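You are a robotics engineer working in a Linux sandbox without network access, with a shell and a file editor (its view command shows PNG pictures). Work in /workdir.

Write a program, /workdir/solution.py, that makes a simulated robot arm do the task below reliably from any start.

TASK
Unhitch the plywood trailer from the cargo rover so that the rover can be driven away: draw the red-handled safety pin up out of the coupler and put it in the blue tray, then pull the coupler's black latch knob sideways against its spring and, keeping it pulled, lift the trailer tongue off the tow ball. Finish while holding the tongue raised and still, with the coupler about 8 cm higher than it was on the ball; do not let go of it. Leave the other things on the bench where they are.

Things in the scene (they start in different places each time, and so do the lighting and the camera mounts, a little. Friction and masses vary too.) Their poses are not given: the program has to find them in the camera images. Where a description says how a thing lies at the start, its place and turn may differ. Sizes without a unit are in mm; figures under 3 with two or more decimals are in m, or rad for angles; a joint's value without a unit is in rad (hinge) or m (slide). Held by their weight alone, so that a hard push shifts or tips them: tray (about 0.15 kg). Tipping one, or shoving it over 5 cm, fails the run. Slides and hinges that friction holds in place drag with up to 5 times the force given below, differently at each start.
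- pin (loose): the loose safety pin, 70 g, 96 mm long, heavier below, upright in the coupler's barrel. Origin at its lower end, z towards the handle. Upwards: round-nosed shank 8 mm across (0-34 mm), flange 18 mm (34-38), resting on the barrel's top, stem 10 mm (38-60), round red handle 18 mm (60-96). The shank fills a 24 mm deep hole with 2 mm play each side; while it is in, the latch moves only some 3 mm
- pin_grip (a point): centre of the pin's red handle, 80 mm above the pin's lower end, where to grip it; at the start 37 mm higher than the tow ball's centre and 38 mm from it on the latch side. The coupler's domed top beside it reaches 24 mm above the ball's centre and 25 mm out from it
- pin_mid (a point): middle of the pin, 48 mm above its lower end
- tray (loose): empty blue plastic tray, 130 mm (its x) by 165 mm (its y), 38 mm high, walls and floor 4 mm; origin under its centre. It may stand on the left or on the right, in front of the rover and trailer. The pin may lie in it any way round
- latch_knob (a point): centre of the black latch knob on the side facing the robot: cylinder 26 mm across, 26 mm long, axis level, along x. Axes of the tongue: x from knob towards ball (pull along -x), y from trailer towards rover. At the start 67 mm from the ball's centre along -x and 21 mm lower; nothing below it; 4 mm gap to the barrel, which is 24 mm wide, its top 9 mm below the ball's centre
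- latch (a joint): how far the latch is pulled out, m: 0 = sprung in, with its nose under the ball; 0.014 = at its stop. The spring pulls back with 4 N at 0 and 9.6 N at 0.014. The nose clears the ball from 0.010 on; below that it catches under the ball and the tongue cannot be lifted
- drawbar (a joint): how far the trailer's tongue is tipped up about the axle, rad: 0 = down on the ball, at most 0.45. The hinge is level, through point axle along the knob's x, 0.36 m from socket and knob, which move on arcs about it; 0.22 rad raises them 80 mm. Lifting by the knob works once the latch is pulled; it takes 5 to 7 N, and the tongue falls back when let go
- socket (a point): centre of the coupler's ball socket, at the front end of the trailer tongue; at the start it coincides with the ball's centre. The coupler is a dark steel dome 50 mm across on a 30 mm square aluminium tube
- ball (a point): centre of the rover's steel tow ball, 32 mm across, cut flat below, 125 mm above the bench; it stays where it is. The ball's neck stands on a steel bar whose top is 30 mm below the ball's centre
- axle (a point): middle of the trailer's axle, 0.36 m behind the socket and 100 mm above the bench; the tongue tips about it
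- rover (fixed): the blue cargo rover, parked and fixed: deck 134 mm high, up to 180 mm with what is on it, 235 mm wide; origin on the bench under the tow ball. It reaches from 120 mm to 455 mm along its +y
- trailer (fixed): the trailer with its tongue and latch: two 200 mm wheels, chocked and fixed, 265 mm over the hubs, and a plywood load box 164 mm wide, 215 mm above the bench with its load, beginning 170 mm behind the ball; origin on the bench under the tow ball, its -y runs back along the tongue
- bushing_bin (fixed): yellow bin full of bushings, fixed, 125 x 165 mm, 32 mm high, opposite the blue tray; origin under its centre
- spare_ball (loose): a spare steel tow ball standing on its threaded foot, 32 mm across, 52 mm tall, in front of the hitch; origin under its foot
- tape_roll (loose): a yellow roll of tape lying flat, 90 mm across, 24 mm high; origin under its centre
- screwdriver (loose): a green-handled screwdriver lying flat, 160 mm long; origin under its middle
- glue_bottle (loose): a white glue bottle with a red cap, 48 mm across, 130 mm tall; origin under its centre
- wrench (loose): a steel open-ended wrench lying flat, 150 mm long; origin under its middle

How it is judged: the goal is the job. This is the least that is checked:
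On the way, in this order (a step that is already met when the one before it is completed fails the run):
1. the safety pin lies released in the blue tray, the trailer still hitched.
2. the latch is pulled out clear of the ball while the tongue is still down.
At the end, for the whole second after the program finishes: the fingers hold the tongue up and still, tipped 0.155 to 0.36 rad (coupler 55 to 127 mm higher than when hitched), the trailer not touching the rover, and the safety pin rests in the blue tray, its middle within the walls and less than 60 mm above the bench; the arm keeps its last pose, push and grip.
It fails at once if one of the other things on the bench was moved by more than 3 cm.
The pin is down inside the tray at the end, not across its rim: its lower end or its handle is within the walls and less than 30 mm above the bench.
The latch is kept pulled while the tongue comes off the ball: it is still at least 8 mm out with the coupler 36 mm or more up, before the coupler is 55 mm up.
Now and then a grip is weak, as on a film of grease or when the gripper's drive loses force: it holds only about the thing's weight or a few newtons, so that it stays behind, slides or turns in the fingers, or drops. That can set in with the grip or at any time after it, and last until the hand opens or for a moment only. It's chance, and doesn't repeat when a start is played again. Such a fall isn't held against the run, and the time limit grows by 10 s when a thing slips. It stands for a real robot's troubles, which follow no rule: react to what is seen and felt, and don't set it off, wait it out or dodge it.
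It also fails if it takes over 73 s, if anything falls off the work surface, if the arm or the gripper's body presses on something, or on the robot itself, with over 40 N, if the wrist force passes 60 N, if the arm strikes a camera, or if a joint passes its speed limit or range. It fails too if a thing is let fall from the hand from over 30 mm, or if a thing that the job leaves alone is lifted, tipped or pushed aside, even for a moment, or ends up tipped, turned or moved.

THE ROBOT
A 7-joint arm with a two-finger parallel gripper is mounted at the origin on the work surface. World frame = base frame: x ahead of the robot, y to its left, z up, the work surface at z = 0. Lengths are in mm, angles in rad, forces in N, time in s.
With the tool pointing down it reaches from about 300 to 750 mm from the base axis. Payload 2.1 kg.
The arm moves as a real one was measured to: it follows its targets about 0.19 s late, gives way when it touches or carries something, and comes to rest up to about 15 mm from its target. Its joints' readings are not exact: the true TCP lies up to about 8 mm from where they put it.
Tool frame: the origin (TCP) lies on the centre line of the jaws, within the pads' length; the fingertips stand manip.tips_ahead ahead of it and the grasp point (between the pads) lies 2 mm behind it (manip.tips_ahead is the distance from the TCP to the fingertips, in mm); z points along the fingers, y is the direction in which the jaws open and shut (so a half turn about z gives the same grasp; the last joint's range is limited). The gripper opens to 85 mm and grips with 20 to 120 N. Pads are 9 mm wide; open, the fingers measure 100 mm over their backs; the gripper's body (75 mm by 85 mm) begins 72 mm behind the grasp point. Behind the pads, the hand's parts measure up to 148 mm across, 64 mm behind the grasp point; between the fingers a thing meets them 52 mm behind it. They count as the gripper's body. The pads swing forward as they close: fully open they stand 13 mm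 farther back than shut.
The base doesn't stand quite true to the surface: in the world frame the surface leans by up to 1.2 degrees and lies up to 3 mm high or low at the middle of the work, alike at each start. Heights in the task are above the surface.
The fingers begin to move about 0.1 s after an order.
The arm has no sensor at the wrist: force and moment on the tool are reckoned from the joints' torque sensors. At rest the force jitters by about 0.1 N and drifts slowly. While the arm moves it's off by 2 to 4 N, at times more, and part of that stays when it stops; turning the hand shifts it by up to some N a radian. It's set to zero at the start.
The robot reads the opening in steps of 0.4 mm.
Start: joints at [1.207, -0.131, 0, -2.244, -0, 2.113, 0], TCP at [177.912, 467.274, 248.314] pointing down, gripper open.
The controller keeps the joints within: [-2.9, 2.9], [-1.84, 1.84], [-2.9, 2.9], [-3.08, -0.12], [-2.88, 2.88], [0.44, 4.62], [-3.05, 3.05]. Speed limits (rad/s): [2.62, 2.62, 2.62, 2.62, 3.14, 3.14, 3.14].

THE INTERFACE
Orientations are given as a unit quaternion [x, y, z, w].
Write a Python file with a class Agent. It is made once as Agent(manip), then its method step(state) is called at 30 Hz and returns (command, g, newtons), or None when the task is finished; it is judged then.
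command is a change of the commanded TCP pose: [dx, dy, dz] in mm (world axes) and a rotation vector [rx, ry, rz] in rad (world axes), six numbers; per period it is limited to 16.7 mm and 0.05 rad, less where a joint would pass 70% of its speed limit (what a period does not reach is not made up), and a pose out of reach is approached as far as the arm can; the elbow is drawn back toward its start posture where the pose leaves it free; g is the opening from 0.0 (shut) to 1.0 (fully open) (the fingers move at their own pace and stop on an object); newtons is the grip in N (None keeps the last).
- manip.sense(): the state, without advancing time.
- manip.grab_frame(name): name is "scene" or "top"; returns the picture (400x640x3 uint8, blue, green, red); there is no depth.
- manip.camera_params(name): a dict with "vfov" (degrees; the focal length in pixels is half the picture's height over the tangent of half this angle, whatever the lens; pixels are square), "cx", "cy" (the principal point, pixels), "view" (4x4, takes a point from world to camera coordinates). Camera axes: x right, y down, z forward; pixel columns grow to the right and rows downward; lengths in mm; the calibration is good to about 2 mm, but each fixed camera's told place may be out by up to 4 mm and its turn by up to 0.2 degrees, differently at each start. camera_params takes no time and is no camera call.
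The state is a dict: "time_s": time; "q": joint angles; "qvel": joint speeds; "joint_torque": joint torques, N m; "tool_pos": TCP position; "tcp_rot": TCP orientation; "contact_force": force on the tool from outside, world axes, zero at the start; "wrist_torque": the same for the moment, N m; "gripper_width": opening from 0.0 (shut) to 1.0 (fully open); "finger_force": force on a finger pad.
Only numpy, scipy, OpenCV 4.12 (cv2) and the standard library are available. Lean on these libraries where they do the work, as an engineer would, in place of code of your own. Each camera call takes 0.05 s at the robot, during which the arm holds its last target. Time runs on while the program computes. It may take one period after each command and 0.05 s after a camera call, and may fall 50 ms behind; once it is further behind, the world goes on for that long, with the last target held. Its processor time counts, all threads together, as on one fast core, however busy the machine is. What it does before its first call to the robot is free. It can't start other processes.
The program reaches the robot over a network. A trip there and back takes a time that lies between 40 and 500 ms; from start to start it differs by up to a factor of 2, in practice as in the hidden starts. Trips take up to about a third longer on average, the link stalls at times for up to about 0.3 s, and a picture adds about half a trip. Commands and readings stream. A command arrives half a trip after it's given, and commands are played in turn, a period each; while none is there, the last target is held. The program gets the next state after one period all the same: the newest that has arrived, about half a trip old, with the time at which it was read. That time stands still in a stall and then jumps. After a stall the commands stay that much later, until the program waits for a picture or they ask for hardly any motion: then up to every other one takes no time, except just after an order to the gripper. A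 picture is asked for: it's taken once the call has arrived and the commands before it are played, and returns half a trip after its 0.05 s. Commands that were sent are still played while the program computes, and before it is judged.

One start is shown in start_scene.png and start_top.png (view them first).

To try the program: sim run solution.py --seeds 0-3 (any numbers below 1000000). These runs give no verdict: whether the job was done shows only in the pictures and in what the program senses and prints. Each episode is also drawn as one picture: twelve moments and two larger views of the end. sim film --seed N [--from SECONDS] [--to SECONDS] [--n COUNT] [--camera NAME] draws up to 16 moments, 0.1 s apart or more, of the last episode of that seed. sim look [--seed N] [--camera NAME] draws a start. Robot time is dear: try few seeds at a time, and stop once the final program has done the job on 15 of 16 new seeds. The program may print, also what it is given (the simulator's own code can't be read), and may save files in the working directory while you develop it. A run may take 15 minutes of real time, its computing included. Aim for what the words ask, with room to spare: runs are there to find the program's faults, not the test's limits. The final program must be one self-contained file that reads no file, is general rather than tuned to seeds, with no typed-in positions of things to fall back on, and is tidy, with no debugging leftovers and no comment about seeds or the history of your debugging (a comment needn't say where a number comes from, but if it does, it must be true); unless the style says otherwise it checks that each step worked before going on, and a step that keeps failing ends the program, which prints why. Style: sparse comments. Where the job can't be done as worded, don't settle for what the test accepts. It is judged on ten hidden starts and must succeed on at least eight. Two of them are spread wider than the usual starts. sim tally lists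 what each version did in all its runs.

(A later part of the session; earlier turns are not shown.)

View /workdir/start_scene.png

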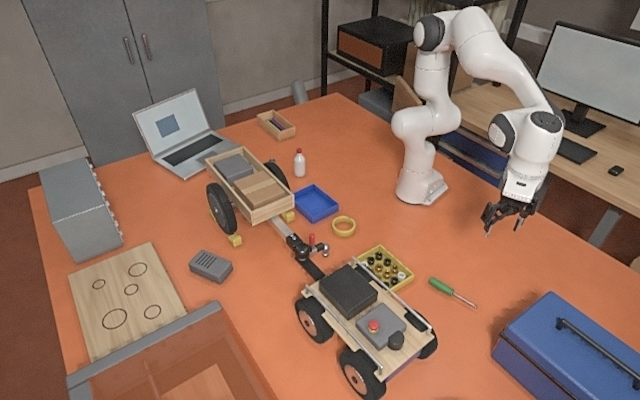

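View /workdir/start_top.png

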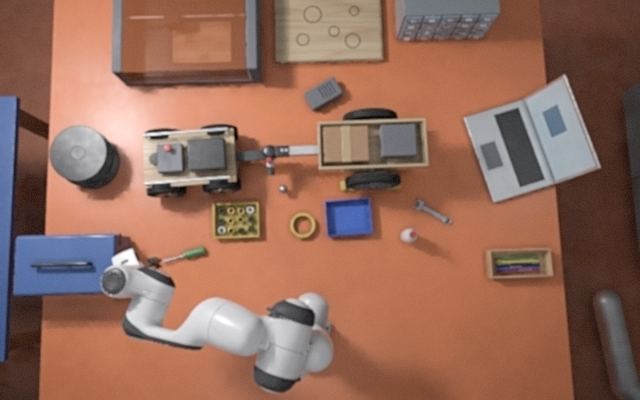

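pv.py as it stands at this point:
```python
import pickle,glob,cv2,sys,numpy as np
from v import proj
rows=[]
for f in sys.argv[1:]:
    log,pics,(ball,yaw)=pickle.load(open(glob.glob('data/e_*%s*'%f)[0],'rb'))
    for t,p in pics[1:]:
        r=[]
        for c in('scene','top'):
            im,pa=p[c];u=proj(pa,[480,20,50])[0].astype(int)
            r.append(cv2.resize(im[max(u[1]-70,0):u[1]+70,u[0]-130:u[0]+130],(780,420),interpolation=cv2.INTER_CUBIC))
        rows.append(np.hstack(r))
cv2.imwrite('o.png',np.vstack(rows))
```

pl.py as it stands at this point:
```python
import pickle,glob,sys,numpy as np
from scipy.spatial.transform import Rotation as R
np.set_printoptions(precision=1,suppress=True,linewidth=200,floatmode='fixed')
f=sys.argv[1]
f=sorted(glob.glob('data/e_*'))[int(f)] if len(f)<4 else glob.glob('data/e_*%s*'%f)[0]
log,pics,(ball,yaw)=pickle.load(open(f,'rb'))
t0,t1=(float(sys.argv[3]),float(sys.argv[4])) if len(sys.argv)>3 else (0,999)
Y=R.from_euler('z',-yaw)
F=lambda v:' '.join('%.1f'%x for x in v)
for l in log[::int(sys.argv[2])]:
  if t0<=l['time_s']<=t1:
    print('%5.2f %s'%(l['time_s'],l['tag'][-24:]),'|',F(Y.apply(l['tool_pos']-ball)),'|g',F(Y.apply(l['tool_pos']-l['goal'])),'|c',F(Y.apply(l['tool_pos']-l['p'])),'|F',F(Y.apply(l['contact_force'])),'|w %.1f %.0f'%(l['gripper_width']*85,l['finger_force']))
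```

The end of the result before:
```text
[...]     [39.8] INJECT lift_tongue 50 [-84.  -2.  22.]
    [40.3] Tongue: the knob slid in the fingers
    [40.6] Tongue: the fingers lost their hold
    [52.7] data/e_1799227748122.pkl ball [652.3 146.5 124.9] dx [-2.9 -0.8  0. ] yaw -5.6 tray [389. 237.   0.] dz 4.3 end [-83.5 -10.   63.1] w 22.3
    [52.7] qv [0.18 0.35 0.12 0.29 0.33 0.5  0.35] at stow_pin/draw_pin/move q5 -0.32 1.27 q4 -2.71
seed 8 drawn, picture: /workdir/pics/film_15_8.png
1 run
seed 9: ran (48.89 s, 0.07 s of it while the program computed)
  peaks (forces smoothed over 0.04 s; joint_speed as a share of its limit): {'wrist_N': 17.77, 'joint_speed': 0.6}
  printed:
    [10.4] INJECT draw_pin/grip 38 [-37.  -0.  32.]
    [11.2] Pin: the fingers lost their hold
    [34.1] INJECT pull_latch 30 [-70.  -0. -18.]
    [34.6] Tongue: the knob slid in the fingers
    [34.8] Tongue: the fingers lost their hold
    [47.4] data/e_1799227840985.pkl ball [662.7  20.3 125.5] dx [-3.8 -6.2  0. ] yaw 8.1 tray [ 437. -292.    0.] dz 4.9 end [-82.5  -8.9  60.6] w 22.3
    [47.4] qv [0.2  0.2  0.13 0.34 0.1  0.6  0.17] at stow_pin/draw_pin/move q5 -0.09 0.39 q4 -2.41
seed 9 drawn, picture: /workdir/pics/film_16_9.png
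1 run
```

```bash
cd /workdir; python3 pv.py 584928 631930; python3 pl.py 748122 4 10 15; python3 pl.py 748122 6 39.5 53;python3 pl.py 631930 8 22 36
```

View /workdir/o.png

View /workdir/pics/film_14_6.png

```text
10.07 stow_pin/draw_pin/settle | -35.9 -0.5 33.4 |g 2.1 -1.3 -0.6 |c 2.7 -3.6 -5.5 |F -3.9 8.6 -2.9 |w 60.0 0
10.21 stow_pin/draw_pin/settle | -35.7 -0.1 34.4 |g 2.3 -1.0 0.4 |c 3.4 -3.6 -4.5 |F -4.0 8.3 -2.9 |w 60.0 0
10.33 in/draw_pin/grip/fingers | -35.7 0.4 35.0 |g 2.3 -0.4 1.0 |c 3.7 -3.1 -3.8 |F -3.7 7.9 -2.9 |w 60.0 0
10.47 in/draw_pin/grip/fingers | -35.7 0.9 35.5 |g 2.3 0.1 1.5 |c 3.7 -2.6 -3.3 |F -3.7 7.8 -3.0 |w 60.0 0
10.60 in/draw_pin/grip/fingers | -35.9 1.3 35.6 |g 2.1 0.5 1.6 |c 3.6 -2.2 -3.2 |F -3.6 7.8 -2.7 |w 59.6 0
10.73 in/draw_pin/grip/fingers | -35.9 1.5 35.6 |g 2.1 0.6 1.6 |c 3.6 -2.1 -3.2 |F -3.6 7.7 -2.7 |w 40.4 0
10.88 in/draw_pin/grip/fingers | -35.9 1.5 35.6 |g 2.1 0.7 1.6 |c 3.5 -2.0 -3.2 |F -3.4 7.7 -2.6 |w 19.2 0
11.00 in/draw_pin/grip/fingers | -35.7 1.6 36.2 |g 2.3 0.8 2.2 |c 3.7 -1.9 -2.6 |F -3.6 7.7 -3.4 |w 15.1 60
11.02 in/draw_pin/grip/fingers | -35.7 1.6 36.2 |g 2.3 0.8 2.2 |c 3.7 -1.9 -2.6 |F -3.5 8.0 -3.1 |w 15.1 60
11.28 in/draw_pin/grip/fingers | -35.7 1.6 36.2 |g 2.3 0.8 2.2 |c 3.7 -1.9 -2.6 |F -4.4 8.1 -2.9 |w 16.6 19
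11.40 in/draw_pin/grip/fingers | -35.7 1.6 36.2 |g 2.3 0.8 2.2 |c 3.7 -1.9 -2.6 |F -4.4 8.1 -3.1 |w 16.6 19
11.53 stow_pin/draw_pin/move | -35.7 1.6 36.2 |g 0.1 -0.0 -1.1 |c 1.5 -2.7 -5.9 |F -4.4 8.0 -3.1 |w 16.6 19
11.67 stow_pin/draw_pin/move | -35.7 1.7 36.2 |g 0.6 0.0 -5.5 |c 2.0 -2.7 -10.3 |F -4.3 8.0 -3.2 |w 16.6 19
11.80 stow_pin/draw_pin/move | -35.7 1.8 36.3 |g 1.3 0.1 -12.6 |c 2.7 -2.6 -17.4 |F -4.4 7.8 -3.5 |w 16.6 19
11.94 stow_pin/draw_pin/move | -35.6 2.6 37.9 |g 2.4 0.9 -20.2 |c 3.8 -1.8 -25.0 |F -4.6 7.4 -4.3 |w 16.6 18
12.07 stow_pin/draw_pin/move | -35.2 3.0 41.4 |g 3.8 1.4 -27.0 |c 5.2 -1.3 -31.8 |F -5.0 6.7 -4.6 |w 16.6 19
12.20 stow_pin/draw_pin/move | -34.6 3.0 49.0 |g 5.6 1.3 -30.3 |c 7.0 -1.4 -35.1 |F -3.4 7.5 -4.3 |w 16.6 17
12.33 stow_pin/draw_pin/move | -34.8 3.1 59.7 |g 6.4 1.4 -30.1 |c 7.9 -1.3 -34.9 |F -4.9 8.1 -3.3 |w 16.2 12
12.47 stow_pin/fingers | -42.4 5.1 70.1 |g -1.0 1.7 4.3 |c 0.3 -0.6 -1.5 |F -4.7 8.6 -3.1 |w 0.0 1
12.60 stow_pin/fingers | -39.6 6.5 84.9 |g 1.8 3.1 19.0 |c 3.0 0.7 14.8 |F -3.2 7.6 -3.2 |w 0.0 0
12.72 stow_pin/fingers | -38.4 5.9 91.6 |g 2.9 2.5 25.8 |c 4.2 0.1 21.5 |F -2.7 7.8 -1.4 |w 8.3 0
12.85 stow_pin/fingers | -41.7 4.5 81.9 |g -0.4 1.1 16.1 |c 0.9 -1.3 11.8 |F -3.7 8.1 -2.9 |w 27.2 0
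12.99 stow_pin/rise/move | -43.4 3.9 73.2 |g -2.0 0.5 2.2 |c -0.7 -1.8 -2.0 |F -2.9 8.6 -3.3 |w 40.0 0
13.12 stow_pin/rise/move | -43.6 3.9 71.2 |g -2.2 0.5 -28.3 |c -0.9 -1.9 -32.5 |F -3.0 8.5 -3.4 |w 40.0 0
13.27 stow_pin/rise/move | -43.3 3.9 71.6 |g -1.9 0.5 -52.2 |c -0.7 -1.9 -56.4 |F -3.0 8.4 -4.3 |w 40.0 0
13.41 pin/hover/travel_to/move | -39.1 5.4 82.5 |g 6.7 2.2 -42.6 |c 7.9 -0.1 -46.9 |F -3.5 7.8 -5.1 |w 40.0 0
13.53 pin/hover/travel_to/move | -35.8 5.9 105.4 |g 23.8 3.4 -19.6 |c 25.1 1.0 -23.9 |F -2.8 7.2 -2.9 |w 40.0 0
13.67 pin/hover/travel_to/move | -39.1 5.0 125.1 |g 33.9 3.2 0.1 |c 35.1 0.8 -4.1 |F -3.7 9.6 -2.2 |w 40.0 0
13.80 stow_pin/draw_pin/move | -55.9 0.2 128.3 |g 20.6 -1.5 3.9 |c 21.9 -3.8 -0.3 |F -3.1 10.1 -2.6 |w 40.0 0
14.36 stow_pin/draw_pin/move | -76.3 -0.2 128.9 |g -8.9 -1.8 15.0 |c -7.6 -4.2 10.8 |F -2.3 8.2 -0.3 |w 40.0 0
14.47 stow_pin/draw_pin/move | -76.4 0.5 127.7 |g -22.8 -1.1 29.7 |c -21.6 -3.5 25.4 |F -1.9 8.2 -0.4 |w 47.2 0
14.62 stow_pin/draw_pin/move | -62.9 4.8 125.6 |g -18.4 3.2 38.1 |c -17.1 0.8 33.8 |F -1.9 8.4 0.1 |w 60.0 0
14.74 stow_pin/draw_pin/move | -44.3 5.3 114.5 |g -0.6 3.6 30.4 |c 0.6 1.3 26.2 |F -2.2 6.8 -1.3 |w 60.0 0
14.88 stow_pin/draw_pin/move | -33.8 4.6 95.0 |g 8.6 3.0 21.7 |c 9.9 0.6 17.5 |F -3.9 8.0 -3.9 |w 60.0 0
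39.69 unhitch/lift_tongue | -83.9 -1.9 15.3 |g -16.9 3.8 -22.7 |c 45.2 1.7 -25.6 |F 10.8 8.7 -7.8 |w 22.3 80
39.80 unhitch/lift_tongue | -84.1 -2.6 22.4 |g -17.1 4.7 -24.3 |c 45.8 2.4 -27.9 |F 11.3 8.6 -7.8 |w 22.3 80
40.10 unhitch/lift_tongue | -84.5 -5.0 38.4 |g -17.5 3.9 -15.4 |c 45.7 1.4 -19.2 |F 13.4 8.2 -7.8 |w 22.3 80
40.29 unhitch/lift_tongue | -90.5 -5.9 41.5 |g -23.5 4.0 -17.0 |c 40.7 1.5 -22.1 |F -1.0 6.9 -1.9 |w 32.1 0
40.49 unhitch/set_tongue_down | -114.2 -5.2 49.6 |g -47.2 0.7 10.2 |c 23.9 -1.7 3.1 |F -3.4 7.7 -1.1 |w 33.6 0
40.68 /set_tongue_down/fingers | -119.4 -6.2 59.3 |g -0.7 -0.5 1.7 |c 4.3 -0.6 1.2 |F -2.8 6.4 0.9 |w 4.9 0
40.88 /set_tongue_down/fingers | -129.8 -3.7 51.7 |g -11.0 2.0 -5.9 |c -6.1 1.9 -6.4 |F -1.9 7.7 0.6 |w 0.0 0
41.09 et_tongue_down/rise/move | -131.3 -2.9 50.6 |g -12.6 2.9 -12.0 |c -7.6 2.7 -12.5 |F -3.6 7.9 -0.4 |w 14.7 0
41.29 et_tongue_down/rise/move | -122.9 -2.3 58.3 |g -4.2 3.5 -10.7 |c 0.8 3.3 -11.2 |F -3.4 7.4 -1.0 |w 44.1 0
41.50 unhitch/grip_knob/move | -122.4 -2.2 59.6 |g -24.0 1.3 -8.6 |c -19.1 1.2 -9.1 |F -3.3 7.4 -2.0 |w 44.9 0
41.69 unhitch/grip_knob/move | -120.8 -1.4 63.8 |g -51.0 -1.0 -3.3 |c -46.0 -1.1 -3.8 |F -4.0 7.7 -1.8 |w 44.5 0
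41.89 unhitch/grip_knob/settle | -114.6 -5.5 69.8 |g -47.6 -5.4 2.8 |c -42.6 -5.6 2.3 |F -5.3 7.2 -1.6 |w 15.5 0
42.09 unhitch/grip_knob/settle | -92.4 -5.2 75.7 |g -25.4 -5.0 8.7 |c -20.4 -5.2 8.2 |F -3.7 7.2 0.7 |w 0.0 0
42.29 unhitch/grip_knob/settle | -75.5 1.6 70.7 |g -8.5 1.7 3.7 |c -6.7 1.6 5.7 |F -3.0 7.4 -0.2 |w 0.0 0
42.50 unhitch/grip_knob/settle | -71.8 1.6 65.7 |g -4.8 1.8 -1.3 |c -5.3 2.4 0.8 |F -2.8 6.7 -0.3 |w 0.0 0
42.68 unhitch/grip_knob/touch | -70.0 0.9 65.6 |g -3.0 1.1 1.9 |c -4.7 2.2 3.8 |F -2.8 7.3 -0.1 |w 0.0 0
42.89 unhitch/grip_knob/touch | -67.6 0.1 66.0 |g -0.6 0.2 7.3 |c -2.7 1.5 9.2 |F -3.1 7.8 0.1 |w 0.0 0
43.10 unhitch/grip_knob/touch | -66.3 -0.4 62.7 |g 0.7 -0.2 9.0 |c -1.3 1.0 10.9 |F -2.6 7.6 -0.1 |w 0.0 0
43.30 unhitch/grip_knob/touch | -66.9 -0.8 57.1 |g 0.1 -0.7 8.4 |c -1.8 0.5 10.3 |F -2.4 7.6 0.2 |w 0.0 0
43.49 unhitch/grip_knob/touch | -67.8 -1.3 52.3 |g -0.8 -1.1 8.7 |c -2.7 -0.2 10.5 |F -2.6 7.7 0.5 |w 0.0 0
43.70 unhitch/grip_knob/touch | -68.9 -1.6 47.8 |g -1.9 -1.5 9.1 |c -4.2 -0.9 11.0 |F -3.0 8.0 0.6 |w 0.0 0
43.89 unhitch/grip_knob/touch | -70.0 -1.8 43.6 |g -3.0 -1.7 10.0 |c -5.9 -1.5 11.8 |F -2.5 7.6 0.9 |w 0.0 0
44.09 unhitch/grip_knob/move | -70.2 -1.7 42.2 |g -3.2 -1.6 -0.2 |c -6.7 -1.7 1.7 |F -5.0 6.9 5.3 |w 0.0 2
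44.29 unhitch/grip_knob/move | -70.2 -1.7 42.0 |g -3.2 -1.6 -5.8 |c -6.8 -1.7 -3.9 |F -5.3 7.0 6.8 |w 0.0 3
44.49 nhitch/grip_knob/fingers | -69.2 -1.4 43.0 |g -2.2 -1.3 -7.2 |c -5.8 -1.4 -5.3 |F -2.9 8.1 0.4 |w 0.0 0
44.70 nhitch/grip_knob/fingers | -66.5 -0.2 46.0 |g 0.5 -0.0 -4.2 |c -3.0 -0.2 -2.3 |F -2.4 7.7 0.6 |w 0.0 0
44.89 nhitch/grip_knob/fingers | -65.2 0.3 47.4 |g 1.8 0.5 -2.8 |c -1.7 0.4 -0.9 |F -2.9 8.0 0.2 |w 24.5 0
45.09 unhitch/grip_knob/move | -65.2 0.3 47.4 |g 1.8 0.5 -2.4 |c -1.7 0.4 -0.5 |F -3.1 7.9 0.3 |w 53.9 0
45.29 unhitch/grip_knob/move | -65.1 0.3 47.4 |g 1.9 1.0 11.0 |c -1.7 0.9 12.9 |F -3.0 7.8 0.3 |w 55.1 0
45.49 unhitch/grip_knob/move | -65.0 -0.3 47.0 |g 2.0 1.1 30.1 |c -1.5 1.0 32.0 |F -3.3 8.1 0.4 |w 55.1 0
45.68 unhitch/grip_knob/settle | -63.3 -1.2 36.7 |g 3.7 0.6 27.5 |c 0.2 0.4 29.4 |F -3.1 8.9 0.5 |w 55.1 0
45.88 unhitch/grip_knob/settle | -63.4 -3.5 16.0 |g 3.6 -1.7 6.8 |c 0.1 -1.9 8.7 |F -3.1 6.9 0.2 |w 55.1 0
46.10 unhitch/grip_knob/settle | -63.3 -6.1 8.0 |g 3.7 -4.3 -1.1 |c 1.6 -5.9 0.8 |F -2.3 7.6 0.4 |w 55.1 0
46.29 unhitch/grip_knob/settle | -62.9 -5.0 8.3 |g 4.1 -3.2 -0.9 |c 3.6 -6.4 0.7 |F -2.0 8.0 -0.1 |w 55.1 0
46.49 unhitch/grip_knob/settle | -62.7 -2.5 8.5 |g 4.3 -0.8 -0.6 |c 5.5 -4.6 0.6 |F -2.2 7.5 -0.8 |w 55.1 0
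46.69 unhitch/grip_knob/settle | -63.2 -0.4 7.7 |g 3.8 1.4 -1.5 |c 6.5 -2.3 -0.7 |F -1.9 8.1 0.3 |w 55.1 0
46.88 unhitch/grip_knob/settle | -63.9 0.4 6.4 |g 3.1 2.1 -2.8 |c 7.2 -0.8 -2.9 |F -2.1 8.2 0.2 |w 55.1 0
47.09 unhitch/grip_knob/settle | -65.0 -0.1 6.2 |g 2.0 1.7 -2.9 |c 7.1 -0.5 -4.2 |F -2.0 8.5 0.0 |w 55.1 0
47.11 unhitch/grip_knob/settle | -65.1 -0.2 6.3 |g 1.9 1.6 -2.9 |c 7.2 -0.4 -4.4 |F -2.2 8.6 0.1 |w 55.1 0
47.49 h/grip_knob/grip/fingers | -67.1 -1.5 8.7 |g -0.1 0.3 -0.5 |c 5.2 -1.8 -2.0 |F -2.2 8.6 -0.5 |w 55.1 0
47.68 h/grip_knob/grip/fingers | -67.5 -1.6 9.1 |g -0.5 0.2 -0.1 |c 4.8 -1.9 -1.6 |F -2.1 8.8 -0.5 |w 44.1 0
47.89 h/grip_knob/grip/fingers | -67.6 -1.6 9.7 |g -0.6 0.1 0.5 |c 4.6 -1.9 -1.0 |F -1.6 9.5 -1.7 |w 22.3 82
48.09 unhitch/pull_latch | -67.6 -1.5 9.6 |g -0.6 0.0 0.4 |c 7.0 -2.0 -0.9 |F -2.2 9.1 0.2 |w 22.3 82
48.30 unhitch/pull_latch | -67.6 -1.6 9.5 |g -0.6 0.0 0.4 |c 13.9 -2.2 -0.4 |F -1.9 8.9 0.3 |w 22.3 82
48.50 unhitch/pull_latch | -67.8 -1.5 9.5 |g -0.8 0.1 0.3 |c 20.8 -2.2 0.1 |F 0.6 9.2 -0.3 |w 22.3 82
48.68 unhitch/pull_latch | -67.9 -1.5 9.5 |g -0.9 0.1 0.3 |c 27.7 -2.3 1.0 |F 2.8 8.8 -1.1 |w 22.3 82
48.89 unhitch/pull_latch | -70.7 -1.5 9.3 |g -3.7 0.1 0.2 |c 31.9 -2.2 1.8 |F 3.5 8.3 -0.9 |w 22.3 82
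49.10 unhitch/pull_latch | -74.6 -1.5 9.1 |g -7.6 0.1 -0.1 |c 35.0 -2.1 2.5 |F 4.4 8.5 -1.3 |w 22.3 82
49.29 unhitch/pull_latch | -80.7 -1.1 3.9 |g -13.7 0.5 -5.3 |c 35.7 -1.9 -0.5 |F 6.0 9.9 -5.0 |w 22.3 81
49.48 unhitch/pull_latch | -81.8 -0.9 0.9 |g -14.8 0.7 -8.3 |c 39.6 -2.2 -1.0 |F 9.2 10.9 -5.0 |w 22.3 81
49.69 unhitch/lift_tongue | -81.9 -0.9 1.6 |g -14.9 0.7 -7.6 |c 42.4 -3.0 1.4 |F 11.9 11.4 -4.5 |w 22.3 81
49.90 unhitch/lift_tongue | -82.0 -0.9 1.5 |g -15.0 0.8 -8.7 |c 43.0 -3.7 -2.0 |F 13.0 11.3 -4.2 |w 22.3 81
50.01 unhitch/lift_tongue | -82.0 -0.8 1.5 |g -15.0 1.2 -11.8 |c 43.3 -3.9 -6.6 |F 13.6 11.0 -4.9 |w 22.3 81
50.29 unhitch/lift_tongue | -82.1 -0.9 3.8 |g -15.1 1.6 -13.9 |c 43.4 -3.7 -10.5 |F 13.6 8.9 -6.3 |w 22.3 81
50.49 unhitch/lift_tongue | -82.1 -1.0 6.5 |g -15.1 2.2 -16.9 |c 43.7 -3.1 -15.6 |F 13.1 8.1 -6.0 |w 22.3 81
50.69 unhitch/lift_tongue | -82.2 -1.3 10.7 |g -15.2 2.8 -19.0 |c 44.0 -2.2 -20.1 |F 12.9 8.1 -6.2 |w 22.3 81
50.88 unhitch/lift_tongue | -82.2 -1.9 16.7 |g -15.2 3.3 -19.6 |c 44.5 -1.4 -23.0 |F 12.0 6.7 -6.4 |w 22.3 81
51.09 unhitch/lift_tongue | -82.5 -2.9 25.0 |g -15.5 3.5 -17.9 |c 45.3 -0.8 -23.1 |F 12.2 6.9 -7.5 |w 22.3 81
51.29 unhitch/lift_tongue | -82.7 -4.2 34.1 |g -15.7 3.4 -14.8 |c 45.9 -0.4 -21.4 |F 12.9 7.7 -6.7 |w 22.3 81
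51.49 unhitch/lift_tongue | -82.9 -5.7 42.7 |g -15.9 3.1 -11.3 |c 46.3 -0.5 -18.5 |F 12.4 7.7 -7.5 |w 22.3 81
51.69 unhitch/lift_tongue | -83.2 -7.1 50.3 |g -16.2 2.5 -7.5 |c 46.5 -0.9 -14.8 |F 13.6 8.6 -8.0 |w 22.3 81
51.90 unhitch/lift_tongue | -83.4 -8.5 56.6 |g -16.4 1.6 -3.1 |c 46.5 -1.7 -10.1 |F 13.9 8.5 -6.7 |w 22.3 81
52.09 unhitch/lift_tongue | -83.5 -9.4 60.7 |g -16.5 0.7 1.0 |c 46.4 -2.6 -6.0 |F 14.4 8.3 -6.8 |w 22.3 81
52.30 unhitch/lift_tongue | -83.5 -9.9 62.9 |g -16.5 0.1 3.2 |c 46.4 -3.1 -3.8 |F 14.4 8.0 -7.3 |w 22.3 81
52.49 unhitch/lift_tongue | -83.5 -10.0 63.1 |g -16.5 0.1 3.4 |c 46.4 -3.2 -3.6 |F 14.3 8.0 -7.2 |w 22.3 81
52.68  | -83.5 -10.0 63.1 |g -16.5 0.1 3.4 |c 46.4 -3.2 -3.6 |F 14.4 8.1 -7.2 |w 22.3 81
22.02 _up_pin/pick_up_pin/move | -425.1 295.1 127.3 |g -47.8 65.9 3.4 |c -49.0 67.1 -1.0 |F -0.2 -0.8 -0.2 |w 44.1 0
22.30 _up_pin/pick_up_pin/move | -386.6 250.2 128.4 |g -52.7 71.2 4.4 |c -53.8 72.3 -0.0 |F 0.6 -2.8 0.3 |w 44.1 0
22.57 _up_pin/pick_up_pin/move | -353.9 210.3 128.6 |g -63.5 81.6 4.5 |c -64.7 82.8 0.1 |F -0.4 -1.1 0.5 |w 44.1 0
22.84 _up_pin/pick_up_pin/move | -308.7 156.6 129.0 |g -59.1 75.1 4.8 |c -60.2 76.3 0.4 |F -0.0 -3.5 0.5 |w 44.1 0
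23.12 _up_pin/pick_up_pin/move | -270.5 101.9 129.1 |g -55.9 60.9 4.8 |c -57.0 62.1 0.4 |F -1.9 -3.7 0.0 |w 44.1 0
23.38 _up_pin/pick_up_pin/move | -239.2 57.9 130.9 |g -50.8 47.3 6.6 |c -52.0 48.5 2.2 |F -4.2 -3.8 0.1 |w 44.1 0
23.65 _up_pin/pick_up_pin/move | -208.3 21.8 131.2 |g -34.5 28.1 6.8 |c -35.6 29.3 2.4 |F -2.5 -4.7 0.0 |w 44.1 0
23.91 _up_pin/pick_up_pin/move | -187.2 -1.1 130.2 |g -15.4 7.5 19.3 |c -16.5 8.6 14.9 |F -4.0 -4.2 -1.0 |w 44.1 0
24.18 _up_pin/pick_up_pin/move | -177.3 -10.5 128.5 |g -5.5 -1.9 83.1 |c -6.6 -0.8 78.6 |F -4.2 -4.1 0.2 |w 44.1 0
24.45 _up_pin/pick_up_pin/move | -170.4 -10.3 94.2 |g 1.4 -1.7 78.2 |c 0.3 -0.5 73.7 |F -4.5 -5.1 1.3 |w 44.1 0
24.72 _up_pin/pick_up_pin/move | -172.8 -12.3 29.3 |g -0.9 -3.7 44.6 |c -2.1 -2.6 40.2 |F -3.9 -5.3 -0.6 |w 44.1 0
24.98 _up_pin/pick_up_pin/move | -170.6 -12.7 10.3 |g 1.2 -4.1 70.0 |c 0.1 -2.9 65.6 |F -2.6 -4.8 2.6 |w 44.1 0
25.25 _up_pin/pick_up_pin/move | -171.2 -12.6 -25.1 |g 0.6 -4.0 57.2 |c -0.5 -2.9 52.8 |F -3.7 -4.0 1.4 |w 44.1 0
25.52 p_pin/pick_up_pin/settle | -173.1 -12.7 -66.8 |g -1.3 -4.2 15.5 |c -2.4 -3.0 11.1 |F -4.1 -4.0 1.7 |w 44.1 0
25.77 p_pin/pick_up_pin/settle | -174.7 -13.4 -78.5 |g -2.8 -4.8 3.8 |c -5.2 -6.1 2.3 |F -3.8 -4.7 1.1 |w 44.1 0
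26.05 p_pin/pick_up_pin/settle | -174.0 -12.2 -78.1 |g -2.2 -3.7 4.2 |c -5.8 -7.3 4.9 |F -3.9 -4.9 0.6 |w 44.1 0
26.31 p_pin/pick_up_pin/settle | -173.8 -9.8 -78.1 |g -1.9 -1.2 4.2 |c -6.7 -6.1 7.1 |F -4.4 -4.6 0.0 |w 44.1 0
26.57 up_pin/pick_up_pin/touch | -172.9 -7.9 -79.8 |g -1.1 0.7 4.1 |c -6.5 -4.2 8.5 |F -4.0 -4.5 0.2 |w 44.1 0
26.85 up_pin/pick_up_pin/touch | -171.8 -7.3 -82.4 |g 0.0 1.3 8.2 |c -5.6 -3.2 12.5 |F -3.3 -4.1 -0.1 |w 44.1 0
27.12 up_pin/pick_up_pin/touch | -171.3 -7.4 -87.1 |g 0.5 1.1 10.2 |c -4.9 -3.0 14.6 |F -3.6 -4.4 0.6 |w 44.1 0
27.38 up_pin/pick_up_pin/touch | -171.6 -7.8 -94.2 |g 0.3 0.8 9.8 |c -5.1 -3.1 14.1 |F -2.9 -4.9 0.3 |w 44.1 0
27.65 up_pin/pick_up_pin/touch | -171.6 -8.1 -100.8 |g 0.2 0.4 9.8 |c -5.0 -3.2 14.1 |F -3.7 -4.9 0.3 |w 44.1 0
27.86 up_pin/pick_up_pin/touch | -171.6 -8.3 -105.9 |g 0.2 0.2 11.3 |c -5.0 -3.4 15.7 |F -3.2 -5.3 0.9 |w 44.1 0
28.18 _up_pin/pick_up_pin/move | -171.3 -8.3 -108.6 |g 0.5 0.3 -1.3 |c -4.6 -3.3 3.0 |F -9.1 -6.7 10.3 |w 44.1 5
28.45 pick_up_pin/grip/fingers | -171.3 -8.3 -108.5 |g 0.6 0.2 -3.0 |c -4.6 -3.3 1.4 |F -8.8 -6.7 8.0 |w 44.1 3
28.71 pick_up_pin/grip/fingers | -171.3 -8.3 -108.5 |g 0.6 0.2 -2.9 |c -4.6 -3.3 1.4 |F -7.3 -5.6 8.7 |w 43.4 5
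28.98 pick_up_pin/grip/fingers | -167.0 -6.9 -106.2 |g 4.8 1.7 -0.6 |c -0.3 -1.9 3.7 |F -3.9 -4.5 1.1 |w 5.3 60
29.25 _up_pin/pick_up_pin/move | -166.9 -6.9 -106.1 |g 4.5 1.5 -2.3 |c -0.6 -2.0 2.1 |F -3.9 -4.5 0.7 |w 5.3 60
29.52 _up_pin/pick_up_pin/move | -166.8 -6.8 -106.1 |g 0.2 0.1 -19.5 |c -5.0 -3.5 -15.1 |F -4.2 -4.3 -0.1 |w 5.3 59
29.77 _up_pin/pick_up_pin/move | -161.0 -5.4 -101.4 |g 6.8 1.7 -33.8 |c 1.7 -1.8 -29.4 |F -4.6 -4.7 -1.4 |w 5.3 59
30.05 _up_pin/pick_up_pin/move | -158.6 -4.7 -86.6 |g 11.3 3.2 -64.3 |c 6.2 -0.3 -59.9 |F -3.7 -4.0 -1.8 |w 5.3 59
30.32 _up_pin/pick_up_pin/move | -158.1 -4.2 -45.7 |g 13.5 4.3 -59.6 |c 8.4 0.8 -55.2 |F -4.2 -4.6 -1.4 |w 5.3 59
30.58 in/pick_up_pin/rise/move | -160.0 -4.2 -1.1 |g 11.9 4.4 -46.5 |c 6.7 0.8 -42.1 |F -3.9 -4.4 -0.6 |w 5.3 59
30.85 in/pick_up_pin/rise/move | -163.5 -4.7 22.8 |g 8.4 3.9 -96.4 |c 3.2 0.3 -92.0 |F -3.4 -4.5 -3.2 |w 5.3 59
31.12 n_in_tray/travel_to/move | -160.8 -3.6 93.0 |g 27.5 -9.3 -31.3 |c 22.3 -12.8 -27.0 |F -2.5 -4.2 -0.3 |w 5.3 59
31.38 n_in_tray/travel_to/move | -168.4 4.1 123.4 |g 72.9 -47.7 -1.0 |c 67.7 -51.2 3.4 |F -2.7 -5.8 0.6 |w 5.3 59
31.65 n_in_tray/travel_to/move | -211.8 51.9 114.3 |g 82.4 -45.9 -10.1 |c 77.3 -49.4 -5.7 |F -2.3 -4.5 -0.4 |w 5.3 59
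31.92 pin/lay_pin_in_tray/move | -271.4 104.0 116.0 |g 39.2 -8.1 -6.5 |c 34.0 -11.6 -2.2 |F -5.1 -4.7 -0.4 |w 5.3 59
32.18 pin/lay_pin_in_tray/move | -300.4 122.1 117.5 |g 10.2 10.1 30.3 |c 5.0 6.5 34.6 |F -4.4 -2.8 0.7 |w 5.3 59
32.44 pin/lay_pin_in_tray/move | -305.5 115.5 99.4 |g 5.1 3.4 66.5 |c -0.1 -0.1 70.8 |F -4.3 -2.6 0.7 |w 5.3 59
32.72 pin/lay_pin_in_tray/move | -306.2 113.1 46.2 |g 4.4 1.0 52.8 |c -0.7 -2.5 57.1 |F -3.5 -4.3 0.1 |w 5.3 59
32.98 n/lay_pin_in_tray/settle | -307.8 112.1 -1.0 |g 2.9 0.0 9.7 |c -2.3 -3.5 14.0 |F -3.6 -3.4 -1.3 |w 5.3 59
33.25 n/lay_pin_in_tray/settle | -308.6 111.9 -16.5 |g 2.1 -0.2 -5.9 |c -2.4 -3.8 -3.1 |F -3.9 -3.6 0.2 |w 5.3 59
33.52 n/lay_pin_in_tray/settle | -308.8 112.6 -16.4 |g 1.9 0.5 -5.7 |c -1.5 -3.0 -6.0 |F -3.9 -3.9 0.2 |w 5.3 59
33.78 n/lay_pin_in_tray/settle | -309.2 113.7 -15.9 |g 1.4 1.6 -5.3 |c -1.1 -1.3 -8.6 |F -3.9 -4.1 -0.2 |w 5.3 59
34.05 in/lay_pin_in_tray/touch | -308.3 114.8 -13.4 |g 2.4 2.7 1.5 |c 0.6 0.7 -3.0 |F -4.1 -4.3 -0.3 |w 5.3 59
34.32 in/lay_pin_in_tray/touch | -307.3 114.9 -11.9 |g 3.3 2.8 11.6 |c 2.5 1.8 7.0 |F -4.4 -4.1 -0.3 |w 5.3 59
34.57 in/lay_pin_in_tray/touch | -309.5 111.9 -14.3 |g 1.1 -0.1 17.6 |c 0.6 -1.0 13.1 |F -3.8 -3.7 -0.1 |w 5.3 59
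34.85 in/lay_pin_in_tray/touch | -311.1 110.4 -21.8 |g -0.4 -1.7 18.7 |c -0.9 -2.5 14.2 |F -5.1 -4.0 0.2 |w 5.3 59
35.12 in/lay_pin_in_tray/touch | -311.0 110.2 -30.8 |g -0.3 -1.9 18.3 |c -0.9 -2.7 13.8 |F -4.3 -5.0 -0.4 |w 5.3 59
35.38 in/lay_pin_in_tray/touch | -310.8 110.2 -39.1 |g -0.1 -1.9 18.5 |c -0.7 -2.7 14.0 |F -4.7 -5.0 0.4 |w 5.3 59
35.65 in/lay_pin_in_tray/touch | -310.6 110.1 -47.8 |g 0.0 -1.9 18.3 |c -0.5 -2.8 13.7 |F -4.4 -4.3 0.4 |w 5.3 59
35.91 in/lay_pin_in_tray/touch | -310.5 110.1 -56.1 |g 0.1 -2.0 18.5 |c -0.4 -2.8 14.0 |F -4.7 -4.5 0.1 |w 5.3 59
```

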